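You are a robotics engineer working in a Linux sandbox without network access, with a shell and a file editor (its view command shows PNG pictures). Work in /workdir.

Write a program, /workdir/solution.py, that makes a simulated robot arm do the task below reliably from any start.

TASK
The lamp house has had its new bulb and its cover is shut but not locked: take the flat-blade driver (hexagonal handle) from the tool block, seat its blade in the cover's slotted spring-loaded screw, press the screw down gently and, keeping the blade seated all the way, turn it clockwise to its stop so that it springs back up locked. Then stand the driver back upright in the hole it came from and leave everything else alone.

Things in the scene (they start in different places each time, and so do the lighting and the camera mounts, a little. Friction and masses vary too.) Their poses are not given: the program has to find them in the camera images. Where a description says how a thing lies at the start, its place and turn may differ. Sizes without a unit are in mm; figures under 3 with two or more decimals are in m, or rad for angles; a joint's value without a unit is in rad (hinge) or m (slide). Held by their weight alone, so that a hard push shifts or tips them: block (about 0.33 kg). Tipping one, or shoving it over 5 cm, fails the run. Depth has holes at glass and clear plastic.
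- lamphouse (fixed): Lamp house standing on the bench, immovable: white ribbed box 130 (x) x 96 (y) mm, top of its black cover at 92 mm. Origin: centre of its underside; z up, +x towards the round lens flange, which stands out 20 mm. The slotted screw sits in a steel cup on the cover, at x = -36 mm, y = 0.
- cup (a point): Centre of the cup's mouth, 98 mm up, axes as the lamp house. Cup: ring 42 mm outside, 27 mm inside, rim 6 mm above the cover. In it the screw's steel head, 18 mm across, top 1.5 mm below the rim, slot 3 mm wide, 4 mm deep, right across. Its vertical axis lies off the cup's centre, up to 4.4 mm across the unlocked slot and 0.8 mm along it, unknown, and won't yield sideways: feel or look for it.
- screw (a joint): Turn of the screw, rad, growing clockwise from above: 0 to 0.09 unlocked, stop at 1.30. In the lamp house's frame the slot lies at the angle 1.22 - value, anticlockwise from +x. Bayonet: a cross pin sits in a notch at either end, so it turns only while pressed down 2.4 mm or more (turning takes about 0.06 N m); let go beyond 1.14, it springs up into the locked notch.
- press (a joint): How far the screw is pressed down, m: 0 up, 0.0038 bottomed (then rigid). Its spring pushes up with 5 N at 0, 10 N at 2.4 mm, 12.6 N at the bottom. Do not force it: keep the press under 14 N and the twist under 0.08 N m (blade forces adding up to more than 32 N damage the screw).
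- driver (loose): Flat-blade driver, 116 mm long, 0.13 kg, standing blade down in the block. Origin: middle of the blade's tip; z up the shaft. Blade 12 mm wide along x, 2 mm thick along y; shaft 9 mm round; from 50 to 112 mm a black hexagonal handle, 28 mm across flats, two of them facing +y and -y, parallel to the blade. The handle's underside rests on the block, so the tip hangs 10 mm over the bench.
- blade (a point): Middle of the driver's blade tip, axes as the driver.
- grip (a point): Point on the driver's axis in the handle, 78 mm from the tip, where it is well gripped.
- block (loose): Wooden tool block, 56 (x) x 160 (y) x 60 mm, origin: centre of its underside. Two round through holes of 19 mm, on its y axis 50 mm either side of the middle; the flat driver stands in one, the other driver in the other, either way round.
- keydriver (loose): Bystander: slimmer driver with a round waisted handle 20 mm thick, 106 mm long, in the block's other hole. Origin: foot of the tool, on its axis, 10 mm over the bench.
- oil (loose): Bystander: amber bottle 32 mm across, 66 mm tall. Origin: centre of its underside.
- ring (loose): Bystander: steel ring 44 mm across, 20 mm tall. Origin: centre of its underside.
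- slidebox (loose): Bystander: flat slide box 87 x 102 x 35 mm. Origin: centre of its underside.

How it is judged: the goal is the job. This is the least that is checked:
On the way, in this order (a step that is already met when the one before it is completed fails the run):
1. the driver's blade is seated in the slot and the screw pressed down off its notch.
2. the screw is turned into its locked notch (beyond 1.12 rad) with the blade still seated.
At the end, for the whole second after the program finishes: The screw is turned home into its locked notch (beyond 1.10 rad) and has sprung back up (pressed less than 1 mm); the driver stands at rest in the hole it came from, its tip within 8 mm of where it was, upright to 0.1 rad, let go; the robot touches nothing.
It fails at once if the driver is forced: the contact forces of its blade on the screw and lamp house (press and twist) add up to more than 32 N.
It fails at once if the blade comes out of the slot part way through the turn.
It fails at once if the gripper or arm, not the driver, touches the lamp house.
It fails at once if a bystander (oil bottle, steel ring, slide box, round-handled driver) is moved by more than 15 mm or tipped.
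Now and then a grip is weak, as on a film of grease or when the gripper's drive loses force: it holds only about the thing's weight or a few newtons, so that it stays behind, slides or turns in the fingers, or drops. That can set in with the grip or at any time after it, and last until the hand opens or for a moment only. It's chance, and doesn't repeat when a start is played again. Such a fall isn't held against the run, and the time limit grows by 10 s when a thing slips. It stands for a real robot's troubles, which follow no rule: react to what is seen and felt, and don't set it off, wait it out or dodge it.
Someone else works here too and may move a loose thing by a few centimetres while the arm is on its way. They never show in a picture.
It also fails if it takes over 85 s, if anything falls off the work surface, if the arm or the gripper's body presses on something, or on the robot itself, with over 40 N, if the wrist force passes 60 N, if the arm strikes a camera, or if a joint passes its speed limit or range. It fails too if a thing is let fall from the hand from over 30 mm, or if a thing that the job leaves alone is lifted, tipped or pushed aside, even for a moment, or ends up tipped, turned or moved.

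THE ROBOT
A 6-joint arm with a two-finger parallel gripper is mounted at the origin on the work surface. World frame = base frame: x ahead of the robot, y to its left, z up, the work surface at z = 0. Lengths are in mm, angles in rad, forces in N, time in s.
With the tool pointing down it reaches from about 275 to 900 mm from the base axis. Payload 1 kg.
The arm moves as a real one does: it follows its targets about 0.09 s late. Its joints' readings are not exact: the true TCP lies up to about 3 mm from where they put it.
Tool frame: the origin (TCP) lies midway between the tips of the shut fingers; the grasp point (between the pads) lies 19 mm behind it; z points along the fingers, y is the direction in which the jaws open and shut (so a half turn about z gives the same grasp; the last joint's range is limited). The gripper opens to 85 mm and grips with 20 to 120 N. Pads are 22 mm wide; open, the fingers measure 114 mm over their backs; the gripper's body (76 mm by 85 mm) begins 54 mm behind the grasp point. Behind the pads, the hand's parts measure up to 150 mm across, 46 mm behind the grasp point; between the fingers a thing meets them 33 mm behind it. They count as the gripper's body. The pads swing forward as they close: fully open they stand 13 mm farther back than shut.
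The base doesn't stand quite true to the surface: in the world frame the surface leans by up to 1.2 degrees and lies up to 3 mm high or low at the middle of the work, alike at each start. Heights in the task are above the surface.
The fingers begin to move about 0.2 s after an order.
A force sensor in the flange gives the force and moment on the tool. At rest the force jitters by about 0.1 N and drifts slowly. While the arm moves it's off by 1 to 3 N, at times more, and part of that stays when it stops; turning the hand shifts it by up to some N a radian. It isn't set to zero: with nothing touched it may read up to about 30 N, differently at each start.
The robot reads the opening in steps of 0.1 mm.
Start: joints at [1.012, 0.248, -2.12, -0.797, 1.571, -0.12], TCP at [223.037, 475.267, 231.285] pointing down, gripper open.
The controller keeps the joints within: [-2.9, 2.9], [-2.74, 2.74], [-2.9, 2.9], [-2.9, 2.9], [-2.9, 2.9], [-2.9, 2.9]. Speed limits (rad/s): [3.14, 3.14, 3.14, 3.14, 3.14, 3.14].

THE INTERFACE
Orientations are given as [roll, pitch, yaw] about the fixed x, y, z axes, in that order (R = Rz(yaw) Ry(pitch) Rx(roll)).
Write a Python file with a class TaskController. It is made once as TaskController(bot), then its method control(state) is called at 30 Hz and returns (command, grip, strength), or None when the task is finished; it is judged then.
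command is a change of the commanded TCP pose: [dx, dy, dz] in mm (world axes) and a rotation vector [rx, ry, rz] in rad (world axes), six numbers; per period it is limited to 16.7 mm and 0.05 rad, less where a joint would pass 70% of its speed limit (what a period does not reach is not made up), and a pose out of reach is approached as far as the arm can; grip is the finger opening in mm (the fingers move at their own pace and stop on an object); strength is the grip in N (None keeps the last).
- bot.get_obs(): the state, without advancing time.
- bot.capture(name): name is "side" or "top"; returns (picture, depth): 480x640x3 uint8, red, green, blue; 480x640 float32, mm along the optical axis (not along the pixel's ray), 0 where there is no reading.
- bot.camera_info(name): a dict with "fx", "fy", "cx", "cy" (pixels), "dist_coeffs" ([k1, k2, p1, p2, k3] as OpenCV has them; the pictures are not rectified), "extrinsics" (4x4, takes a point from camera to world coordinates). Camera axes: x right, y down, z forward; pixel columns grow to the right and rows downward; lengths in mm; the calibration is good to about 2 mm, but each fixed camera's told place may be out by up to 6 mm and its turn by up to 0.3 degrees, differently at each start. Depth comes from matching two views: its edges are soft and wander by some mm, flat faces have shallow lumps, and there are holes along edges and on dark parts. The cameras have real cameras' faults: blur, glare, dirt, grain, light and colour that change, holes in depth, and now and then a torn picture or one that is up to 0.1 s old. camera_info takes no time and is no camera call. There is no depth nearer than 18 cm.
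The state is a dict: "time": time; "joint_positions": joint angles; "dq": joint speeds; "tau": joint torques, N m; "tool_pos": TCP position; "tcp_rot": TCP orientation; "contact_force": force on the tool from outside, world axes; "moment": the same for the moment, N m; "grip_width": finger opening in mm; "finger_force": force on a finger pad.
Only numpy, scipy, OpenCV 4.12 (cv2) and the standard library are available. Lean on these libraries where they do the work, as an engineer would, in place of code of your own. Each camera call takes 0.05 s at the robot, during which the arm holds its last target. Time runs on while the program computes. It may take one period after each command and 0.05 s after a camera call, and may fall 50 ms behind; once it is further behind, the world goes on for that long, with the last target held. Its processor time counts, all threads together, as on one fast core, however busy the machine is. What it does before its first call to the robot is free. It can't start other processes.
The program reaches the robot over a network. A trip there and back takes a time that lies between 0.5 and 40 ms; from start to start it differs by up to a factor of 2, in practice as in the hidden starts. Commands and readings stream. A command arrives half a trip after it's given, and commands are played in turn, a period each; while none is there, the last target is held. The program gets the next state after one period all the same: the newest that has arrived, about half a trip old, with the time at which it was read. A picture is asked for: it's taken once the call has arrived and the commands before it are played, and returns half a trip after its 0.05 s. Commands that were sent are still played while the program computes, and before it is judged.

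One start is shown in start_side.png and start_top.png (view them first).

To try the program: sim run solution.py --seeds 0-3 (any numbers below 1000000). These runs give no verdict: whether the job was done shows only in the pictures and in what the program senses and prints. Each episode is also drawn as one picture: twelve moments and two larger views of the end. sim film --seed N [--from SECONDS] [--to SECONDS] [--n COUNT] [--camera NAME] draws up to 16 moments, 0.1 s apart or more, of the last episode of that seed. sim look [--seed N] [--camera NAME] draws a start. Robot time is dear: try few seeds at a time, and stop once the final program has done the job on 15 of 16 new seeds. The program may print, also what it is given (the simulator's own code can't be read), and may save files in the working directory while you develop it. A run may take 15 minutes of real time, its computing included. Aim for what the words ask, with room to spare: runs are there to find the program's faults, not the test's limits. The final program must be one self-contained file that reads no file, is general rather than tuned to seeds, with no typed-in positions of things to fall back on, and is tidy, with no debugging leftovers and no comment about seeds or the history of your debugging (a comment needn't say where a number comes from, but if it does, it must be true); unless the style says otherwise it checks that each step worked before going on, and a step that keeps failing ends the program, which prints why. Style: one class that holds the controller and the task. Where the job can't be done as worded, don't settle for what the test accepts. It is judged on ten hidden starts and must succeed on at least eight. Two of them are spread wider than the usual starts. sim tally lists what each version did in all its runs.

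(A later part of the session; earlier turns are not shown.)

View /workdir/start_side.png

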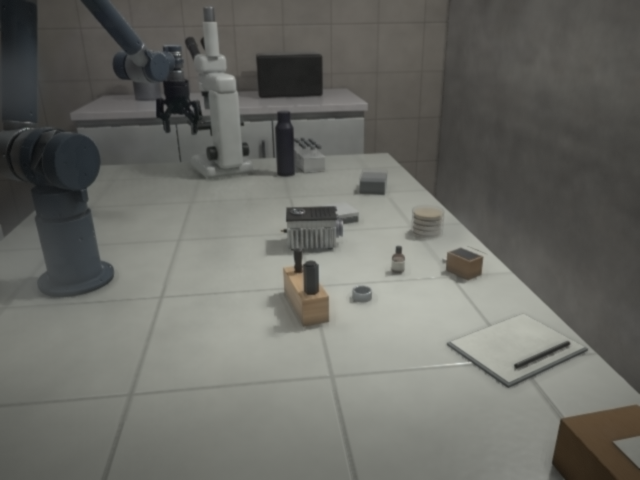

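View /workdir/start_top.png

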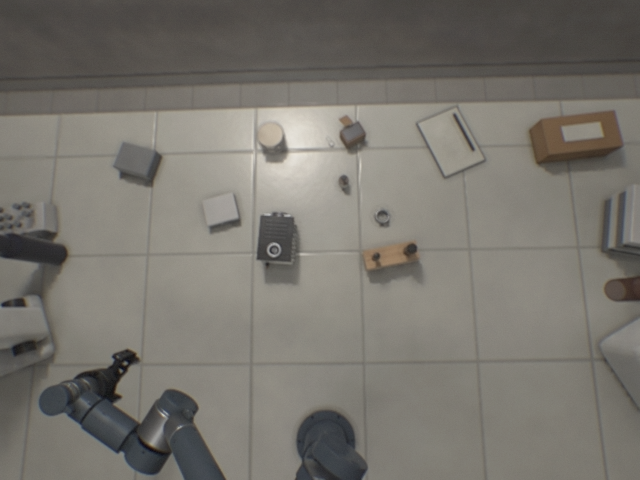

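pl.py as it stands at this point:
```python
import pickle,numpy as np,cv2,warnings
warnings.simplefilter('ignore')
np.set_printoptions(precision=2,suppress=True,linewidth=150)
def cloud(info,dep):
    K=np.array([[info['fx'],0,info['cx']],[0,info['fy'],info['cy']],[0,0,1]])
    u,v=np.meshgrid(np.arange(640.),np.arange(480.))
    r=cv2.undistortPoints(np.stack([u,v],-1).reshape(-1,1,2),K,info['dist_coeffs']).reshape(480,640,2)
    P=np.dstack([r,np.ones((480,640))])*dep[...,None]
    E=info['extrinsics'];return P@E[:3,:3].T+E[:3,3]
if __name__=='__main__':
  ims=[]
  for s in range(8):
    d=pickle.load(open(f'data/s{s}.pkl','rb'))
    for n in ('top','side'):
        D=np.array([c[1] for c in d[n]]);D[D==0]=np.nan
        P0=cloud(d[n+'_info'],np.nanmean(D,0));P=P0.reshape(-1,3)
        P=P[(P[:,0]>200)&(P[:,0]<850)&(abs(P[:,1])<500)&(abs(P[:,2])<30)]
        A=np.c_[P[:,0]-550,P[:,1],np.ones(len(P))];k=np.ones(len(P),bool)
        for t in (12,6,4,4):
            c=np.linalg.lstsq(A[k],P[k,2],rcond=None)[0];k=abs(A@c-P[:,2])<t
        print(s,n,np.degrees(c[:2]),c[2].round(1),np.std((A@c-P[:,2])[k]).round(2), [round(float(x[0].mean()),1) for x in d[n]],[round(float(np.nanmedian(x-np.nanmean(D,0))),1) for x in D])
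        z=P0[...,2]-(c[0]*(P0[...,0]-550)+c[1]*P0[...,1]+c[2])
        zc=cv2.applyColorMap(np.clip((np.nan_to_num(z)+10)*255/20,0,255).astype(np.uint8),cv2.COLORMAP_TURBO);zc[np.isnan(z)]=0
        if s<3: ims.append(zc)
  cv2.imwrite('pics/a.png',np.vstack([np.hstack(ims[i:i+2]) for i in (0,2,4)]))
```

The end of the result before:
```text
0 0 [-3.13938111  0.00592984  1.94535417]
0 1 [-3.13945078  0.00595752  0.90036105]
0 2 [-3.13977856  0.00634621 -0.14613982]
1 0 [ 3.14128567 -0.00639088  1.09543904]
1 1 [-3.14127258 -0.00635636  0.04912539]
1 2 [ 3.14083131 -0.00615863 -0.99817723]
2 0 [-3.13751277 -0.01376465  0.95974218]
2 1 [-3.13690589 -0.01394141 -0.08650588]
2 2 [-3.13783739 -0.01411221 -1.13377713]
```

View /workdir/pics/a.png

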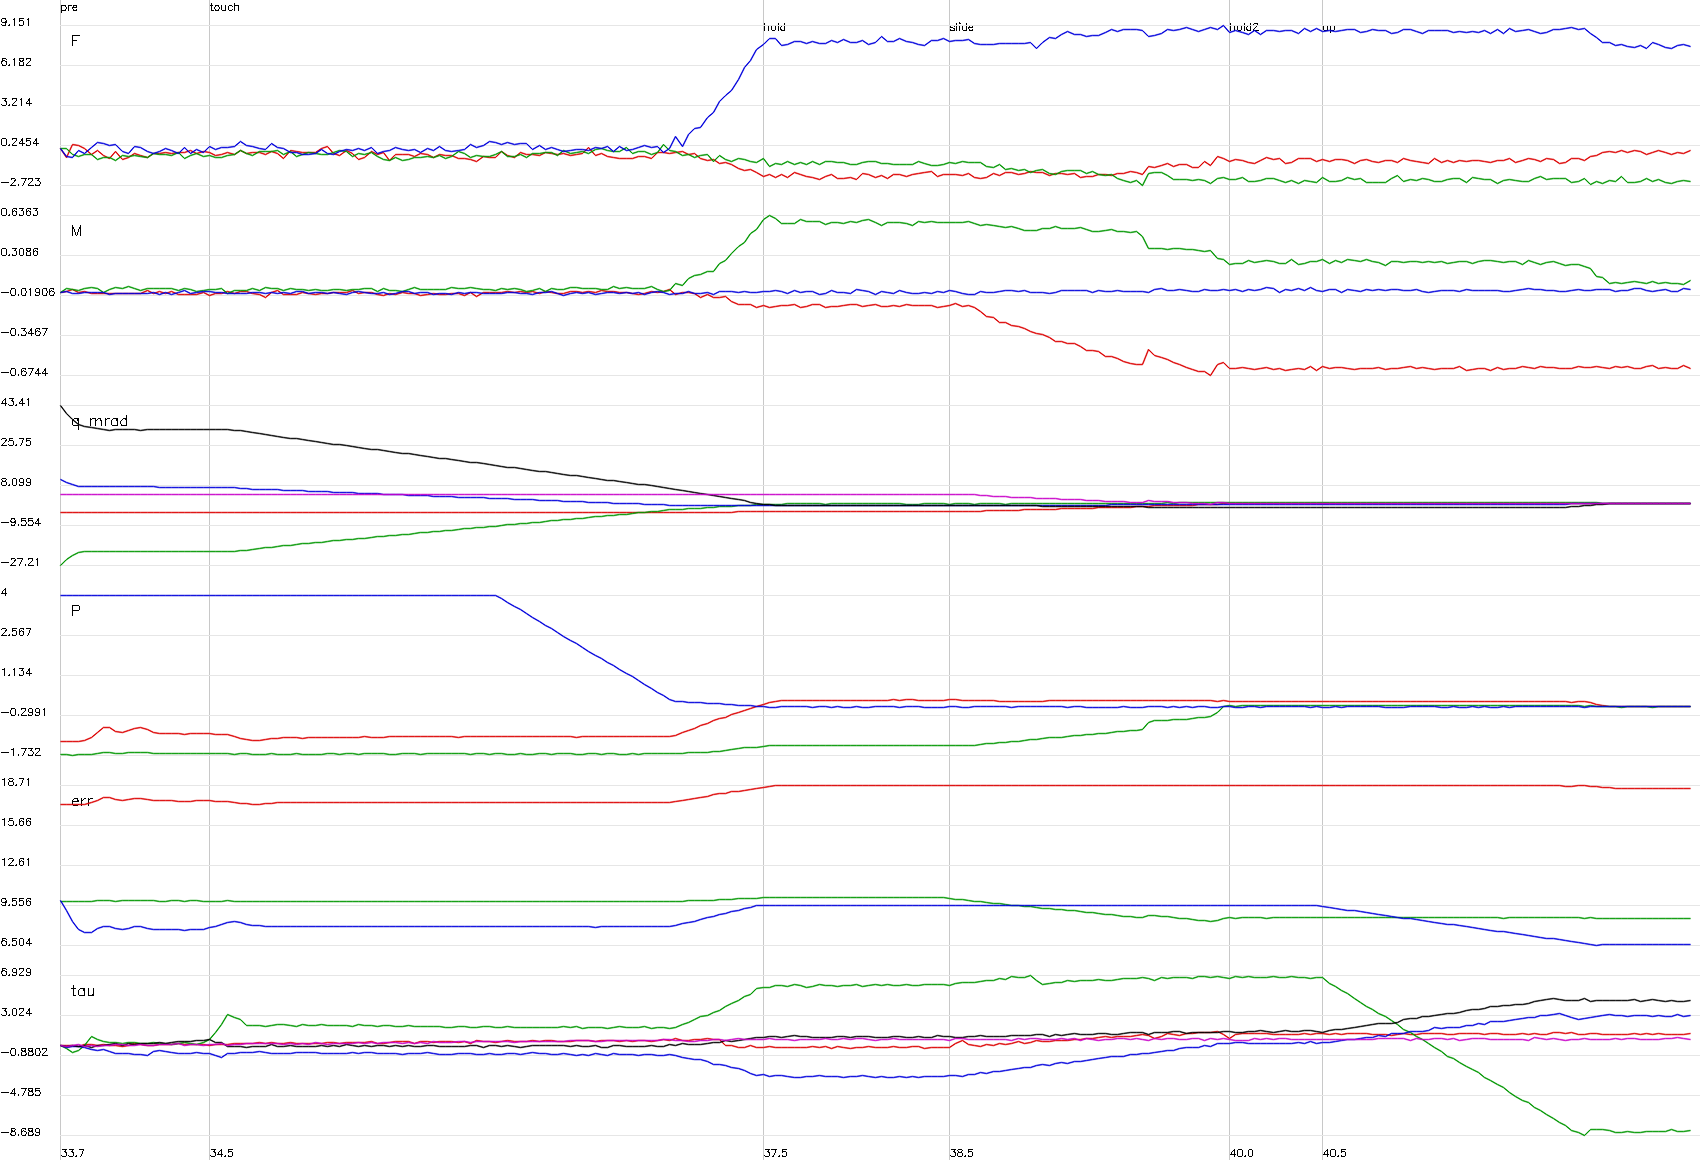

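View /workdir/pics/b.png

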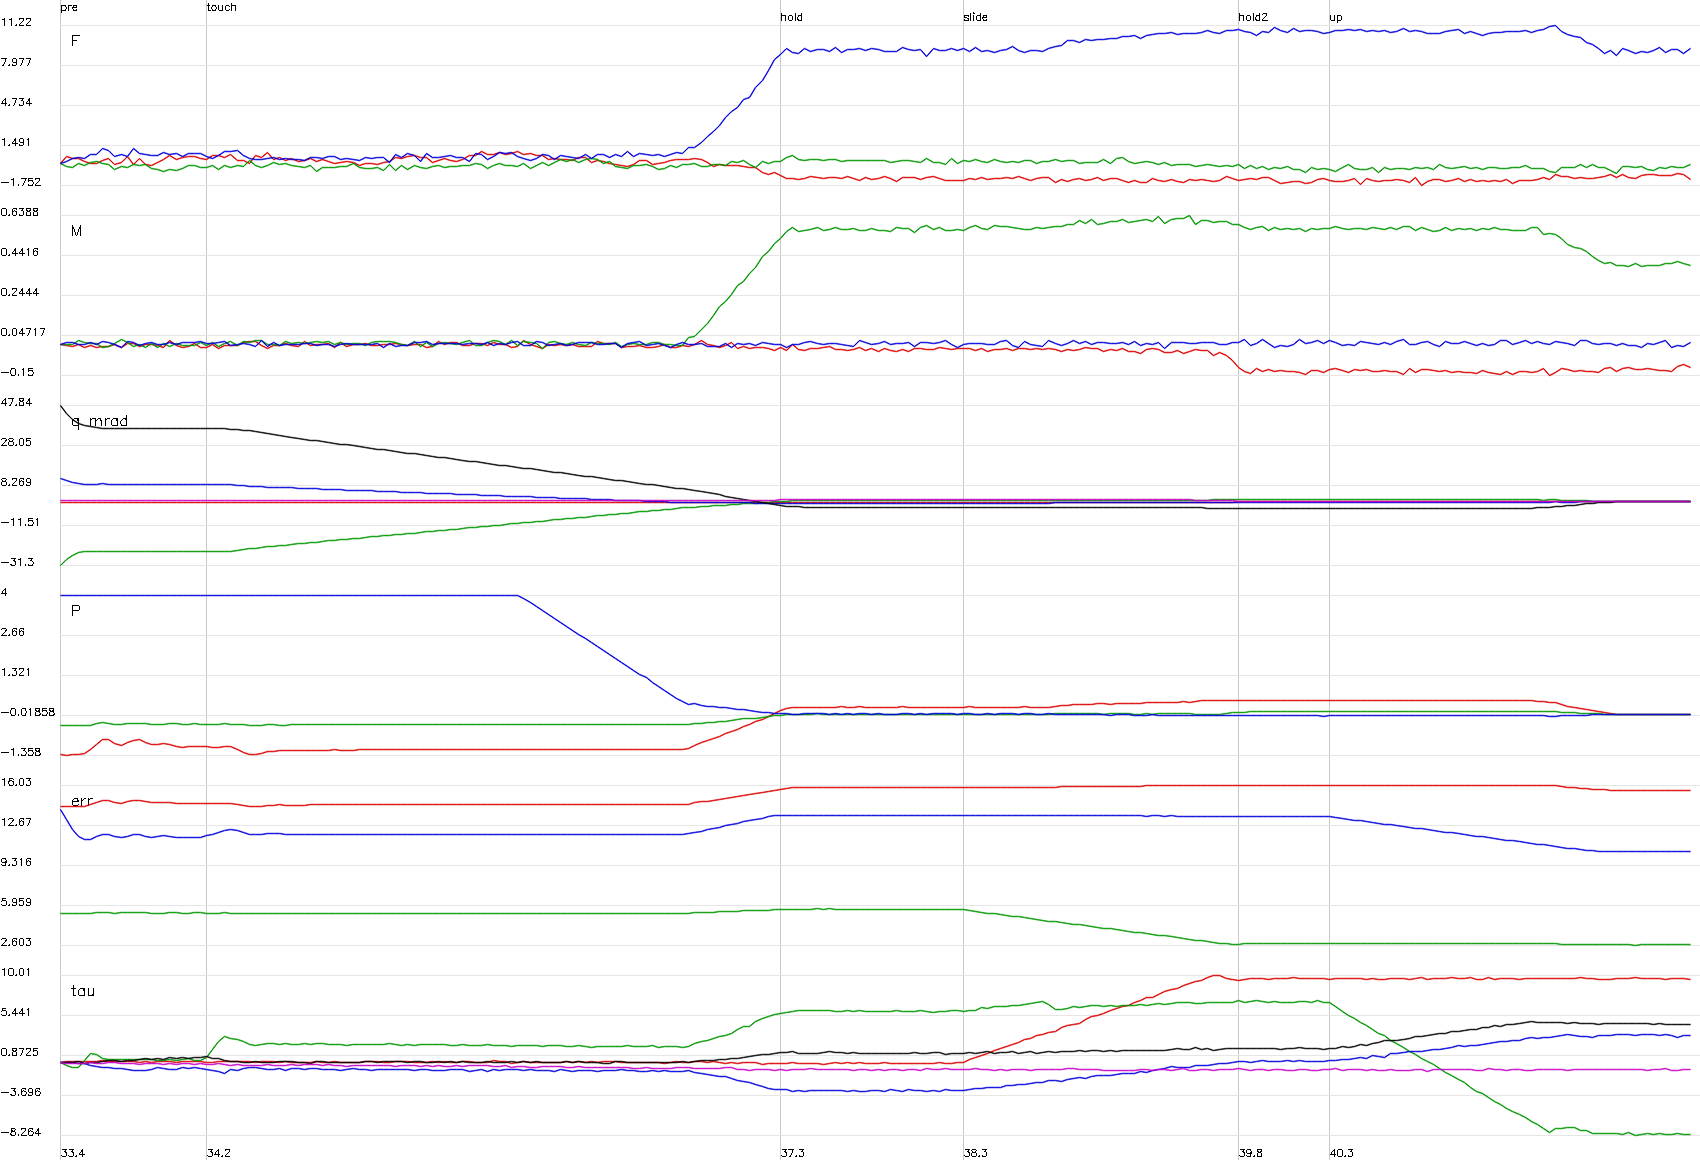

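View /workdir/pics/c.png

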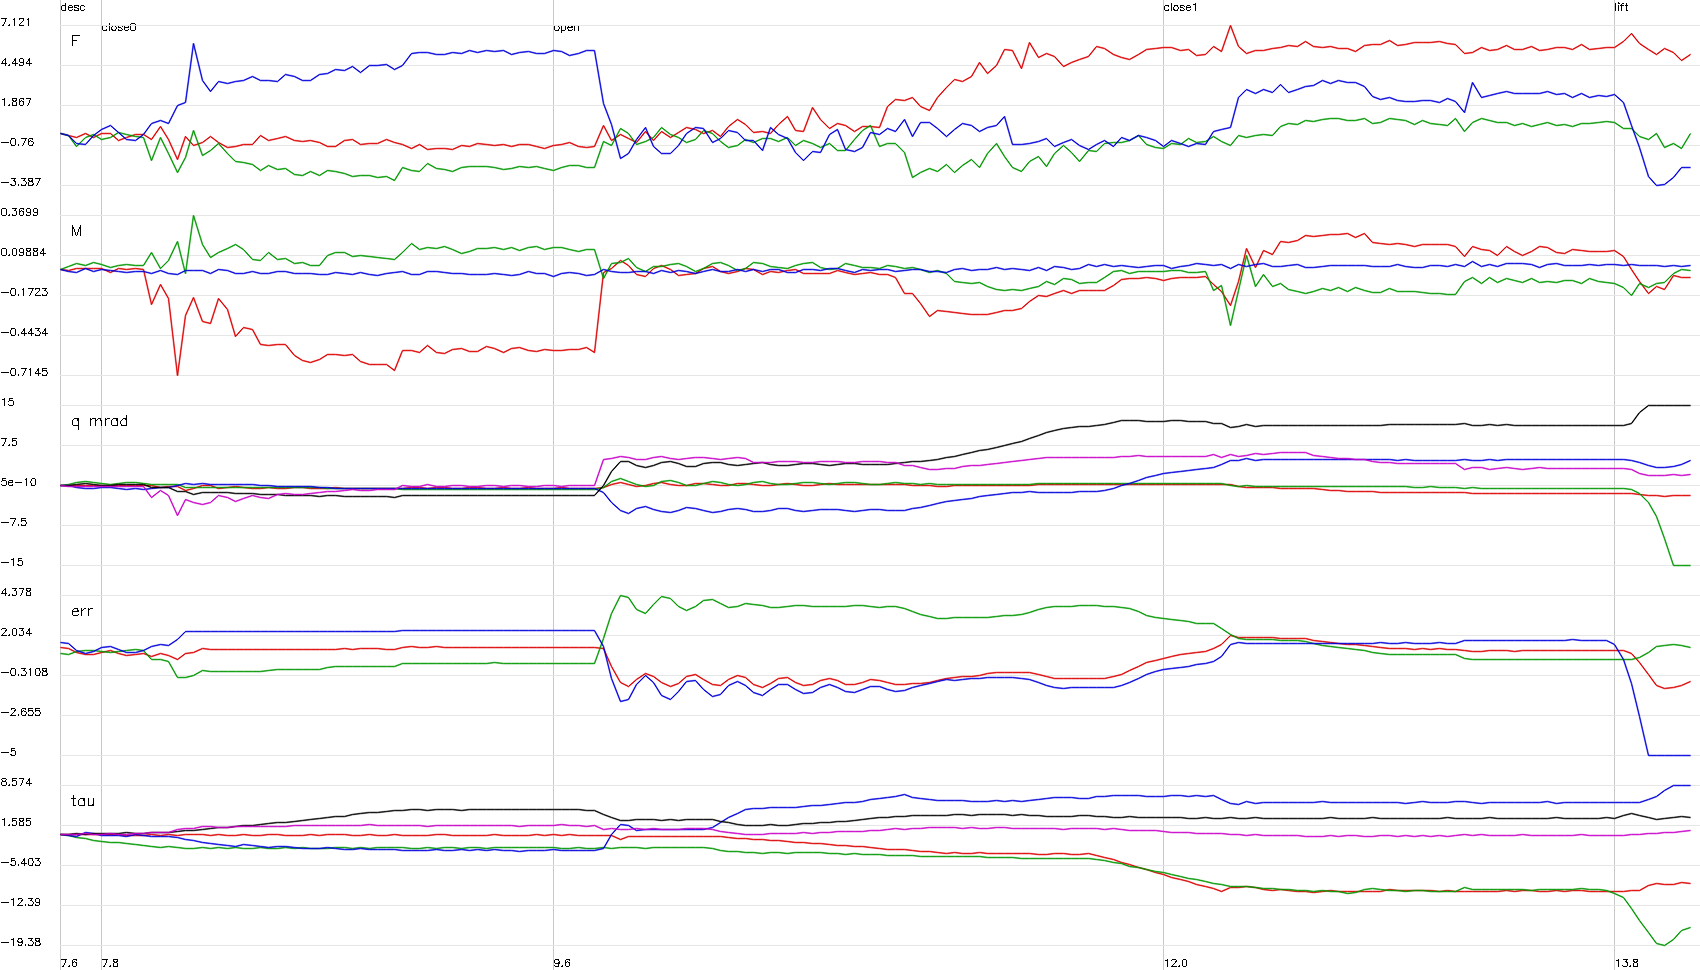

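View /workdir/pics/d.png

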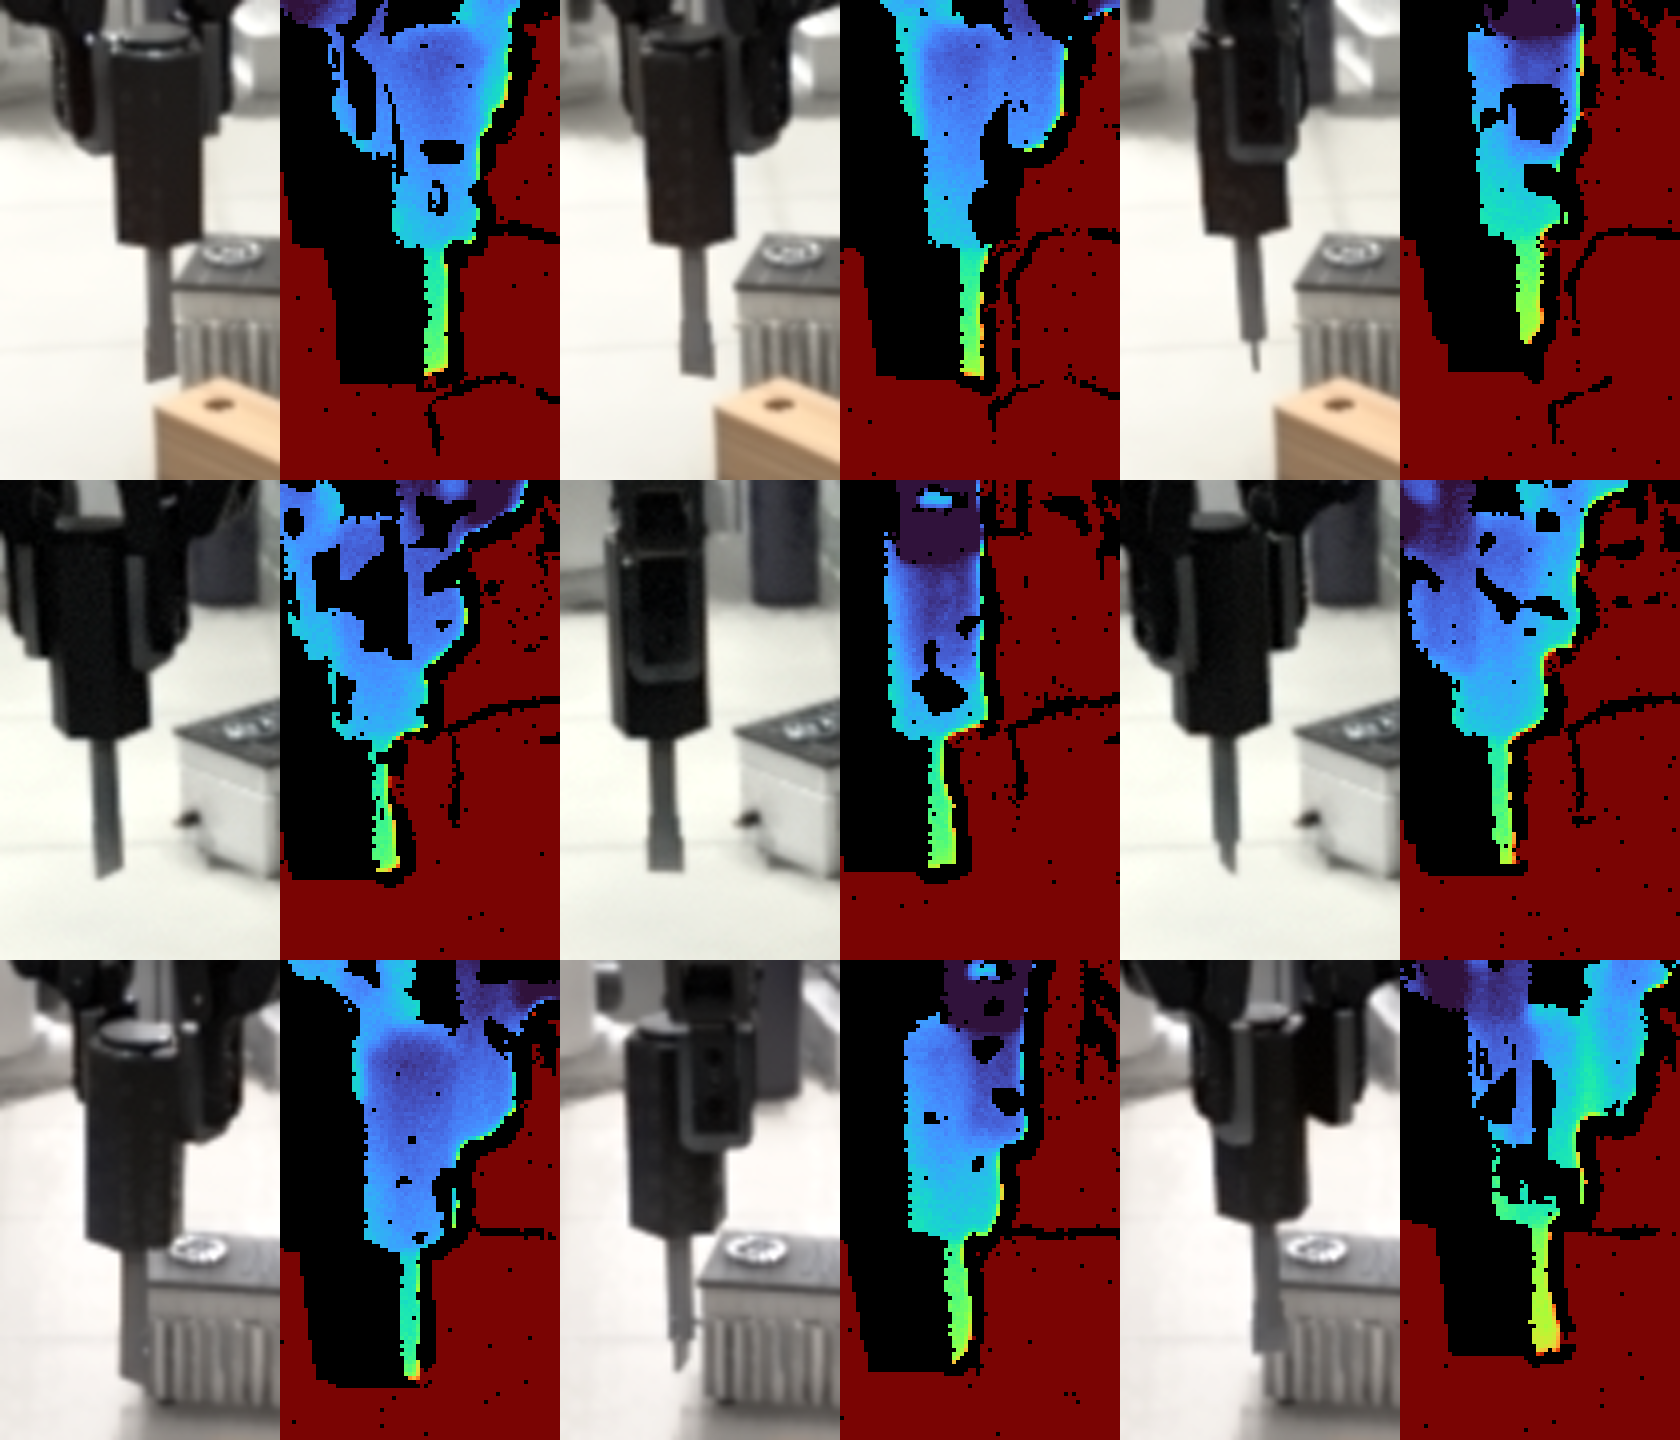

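```bash
cd /workdir; cat > v5.py <<'E'
import pickle,numpy as np,cv2,warnings
from pl import cloud
from scipy.spatial.transform import Rotation as Rot
def ortho(info,im,o,half,res=1.):
    K=np.array([[info['fx'],0,info['cx']],[0,info['fy'],info['cy']],[0,0,1]]);E=info['extrinsics']
    H=E[:3,:3].T@np.c_[[res,0,0],[0,res,0],o-[half,half,0]-E[:3,3]]
    n=int(2*half/res)+1
    mx,my=cv2.initUndistortRectifyMap(K,info['dist_coeffs'],np.eye(3),np.linalg.inv(H),(n,n),cv2.CV_32FC1)
    return cv2.remap(im,mx,my,cv2.INTER_CUBIC)
rows=[]
for k in range(3):
    log,pics=pickle.load(open(f'data/e1_{k}.pkl','rb'));info=pics['top_info'];r=[]
    for key in ('start','hover','lamp'):
        _,f,st=pics[key]
        D=np.array([c[1] for c in f]);D[D==0]=np.nan;P=cloud(info,np.nanmean(D,0))
        R=Rot.from_euler('xyz',st['tcp_rot']).as_matrix();L=(P-st['tool_pos'])@R
        m=np.hypot(L[...,0],L[...,1])<18;top=np.percentile(-L[m,2],80);m&=-L[...,2]>top-6;top=np.median(-L[m,2])
        m=(np.hypot(L[...,0],L[...,1])<45)&(-L[...,2]>top-4)
        o=st['tool_pos']-R[:,2]*top
        print(k,key,top,m.sum(),P[m].mean(0)-o)
        im=ortho(info,np.mean([c[0] for c in f],0).astype(np.uint8),o,60,.4)
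        z=ortho(info,np.nan_to_num(-L[...,2]).astype(np.float32),o,60,.4)
        r+=[im[...,::-1],cv2.applyColorMap(np.clip((z-top+30)*255/35,0,255).astype(np.uint8),cv2.COLORMAP_TURBO)]
    rows.append(np.hstack(r))
cv2.imwrite('pics/a.png',np.vstack(rows))
E
python3 v5.py
```

View /workdir/pics/a.png

```text
0 start 274.9286794001287 755 [ 2.6  -3.91 -0.39]
0 hover 274.4905284107744 412 [-2.1   2.26 -0.39]
0 lamp 273.8810895376884 538 [-3.15 -0.13 -0.05]
1 start 268.7362932987174 834 [-4.26  0.13 -0.29]
1 hover 265.24258731318844 392 [-5.67 11.87 -0.08]
1 lamp 267.6429664365132 578 [-7.32  4.16 -0.21]
2 start 274.22782722388433 736 [ 1.86 -3.97 -0.22]
2 hover 274.06977408916725 425 [-0.72  4.45 -0.3 ]
2 lamp 274.10419075645007 564 [-1.79  1.44 -0.34]
```

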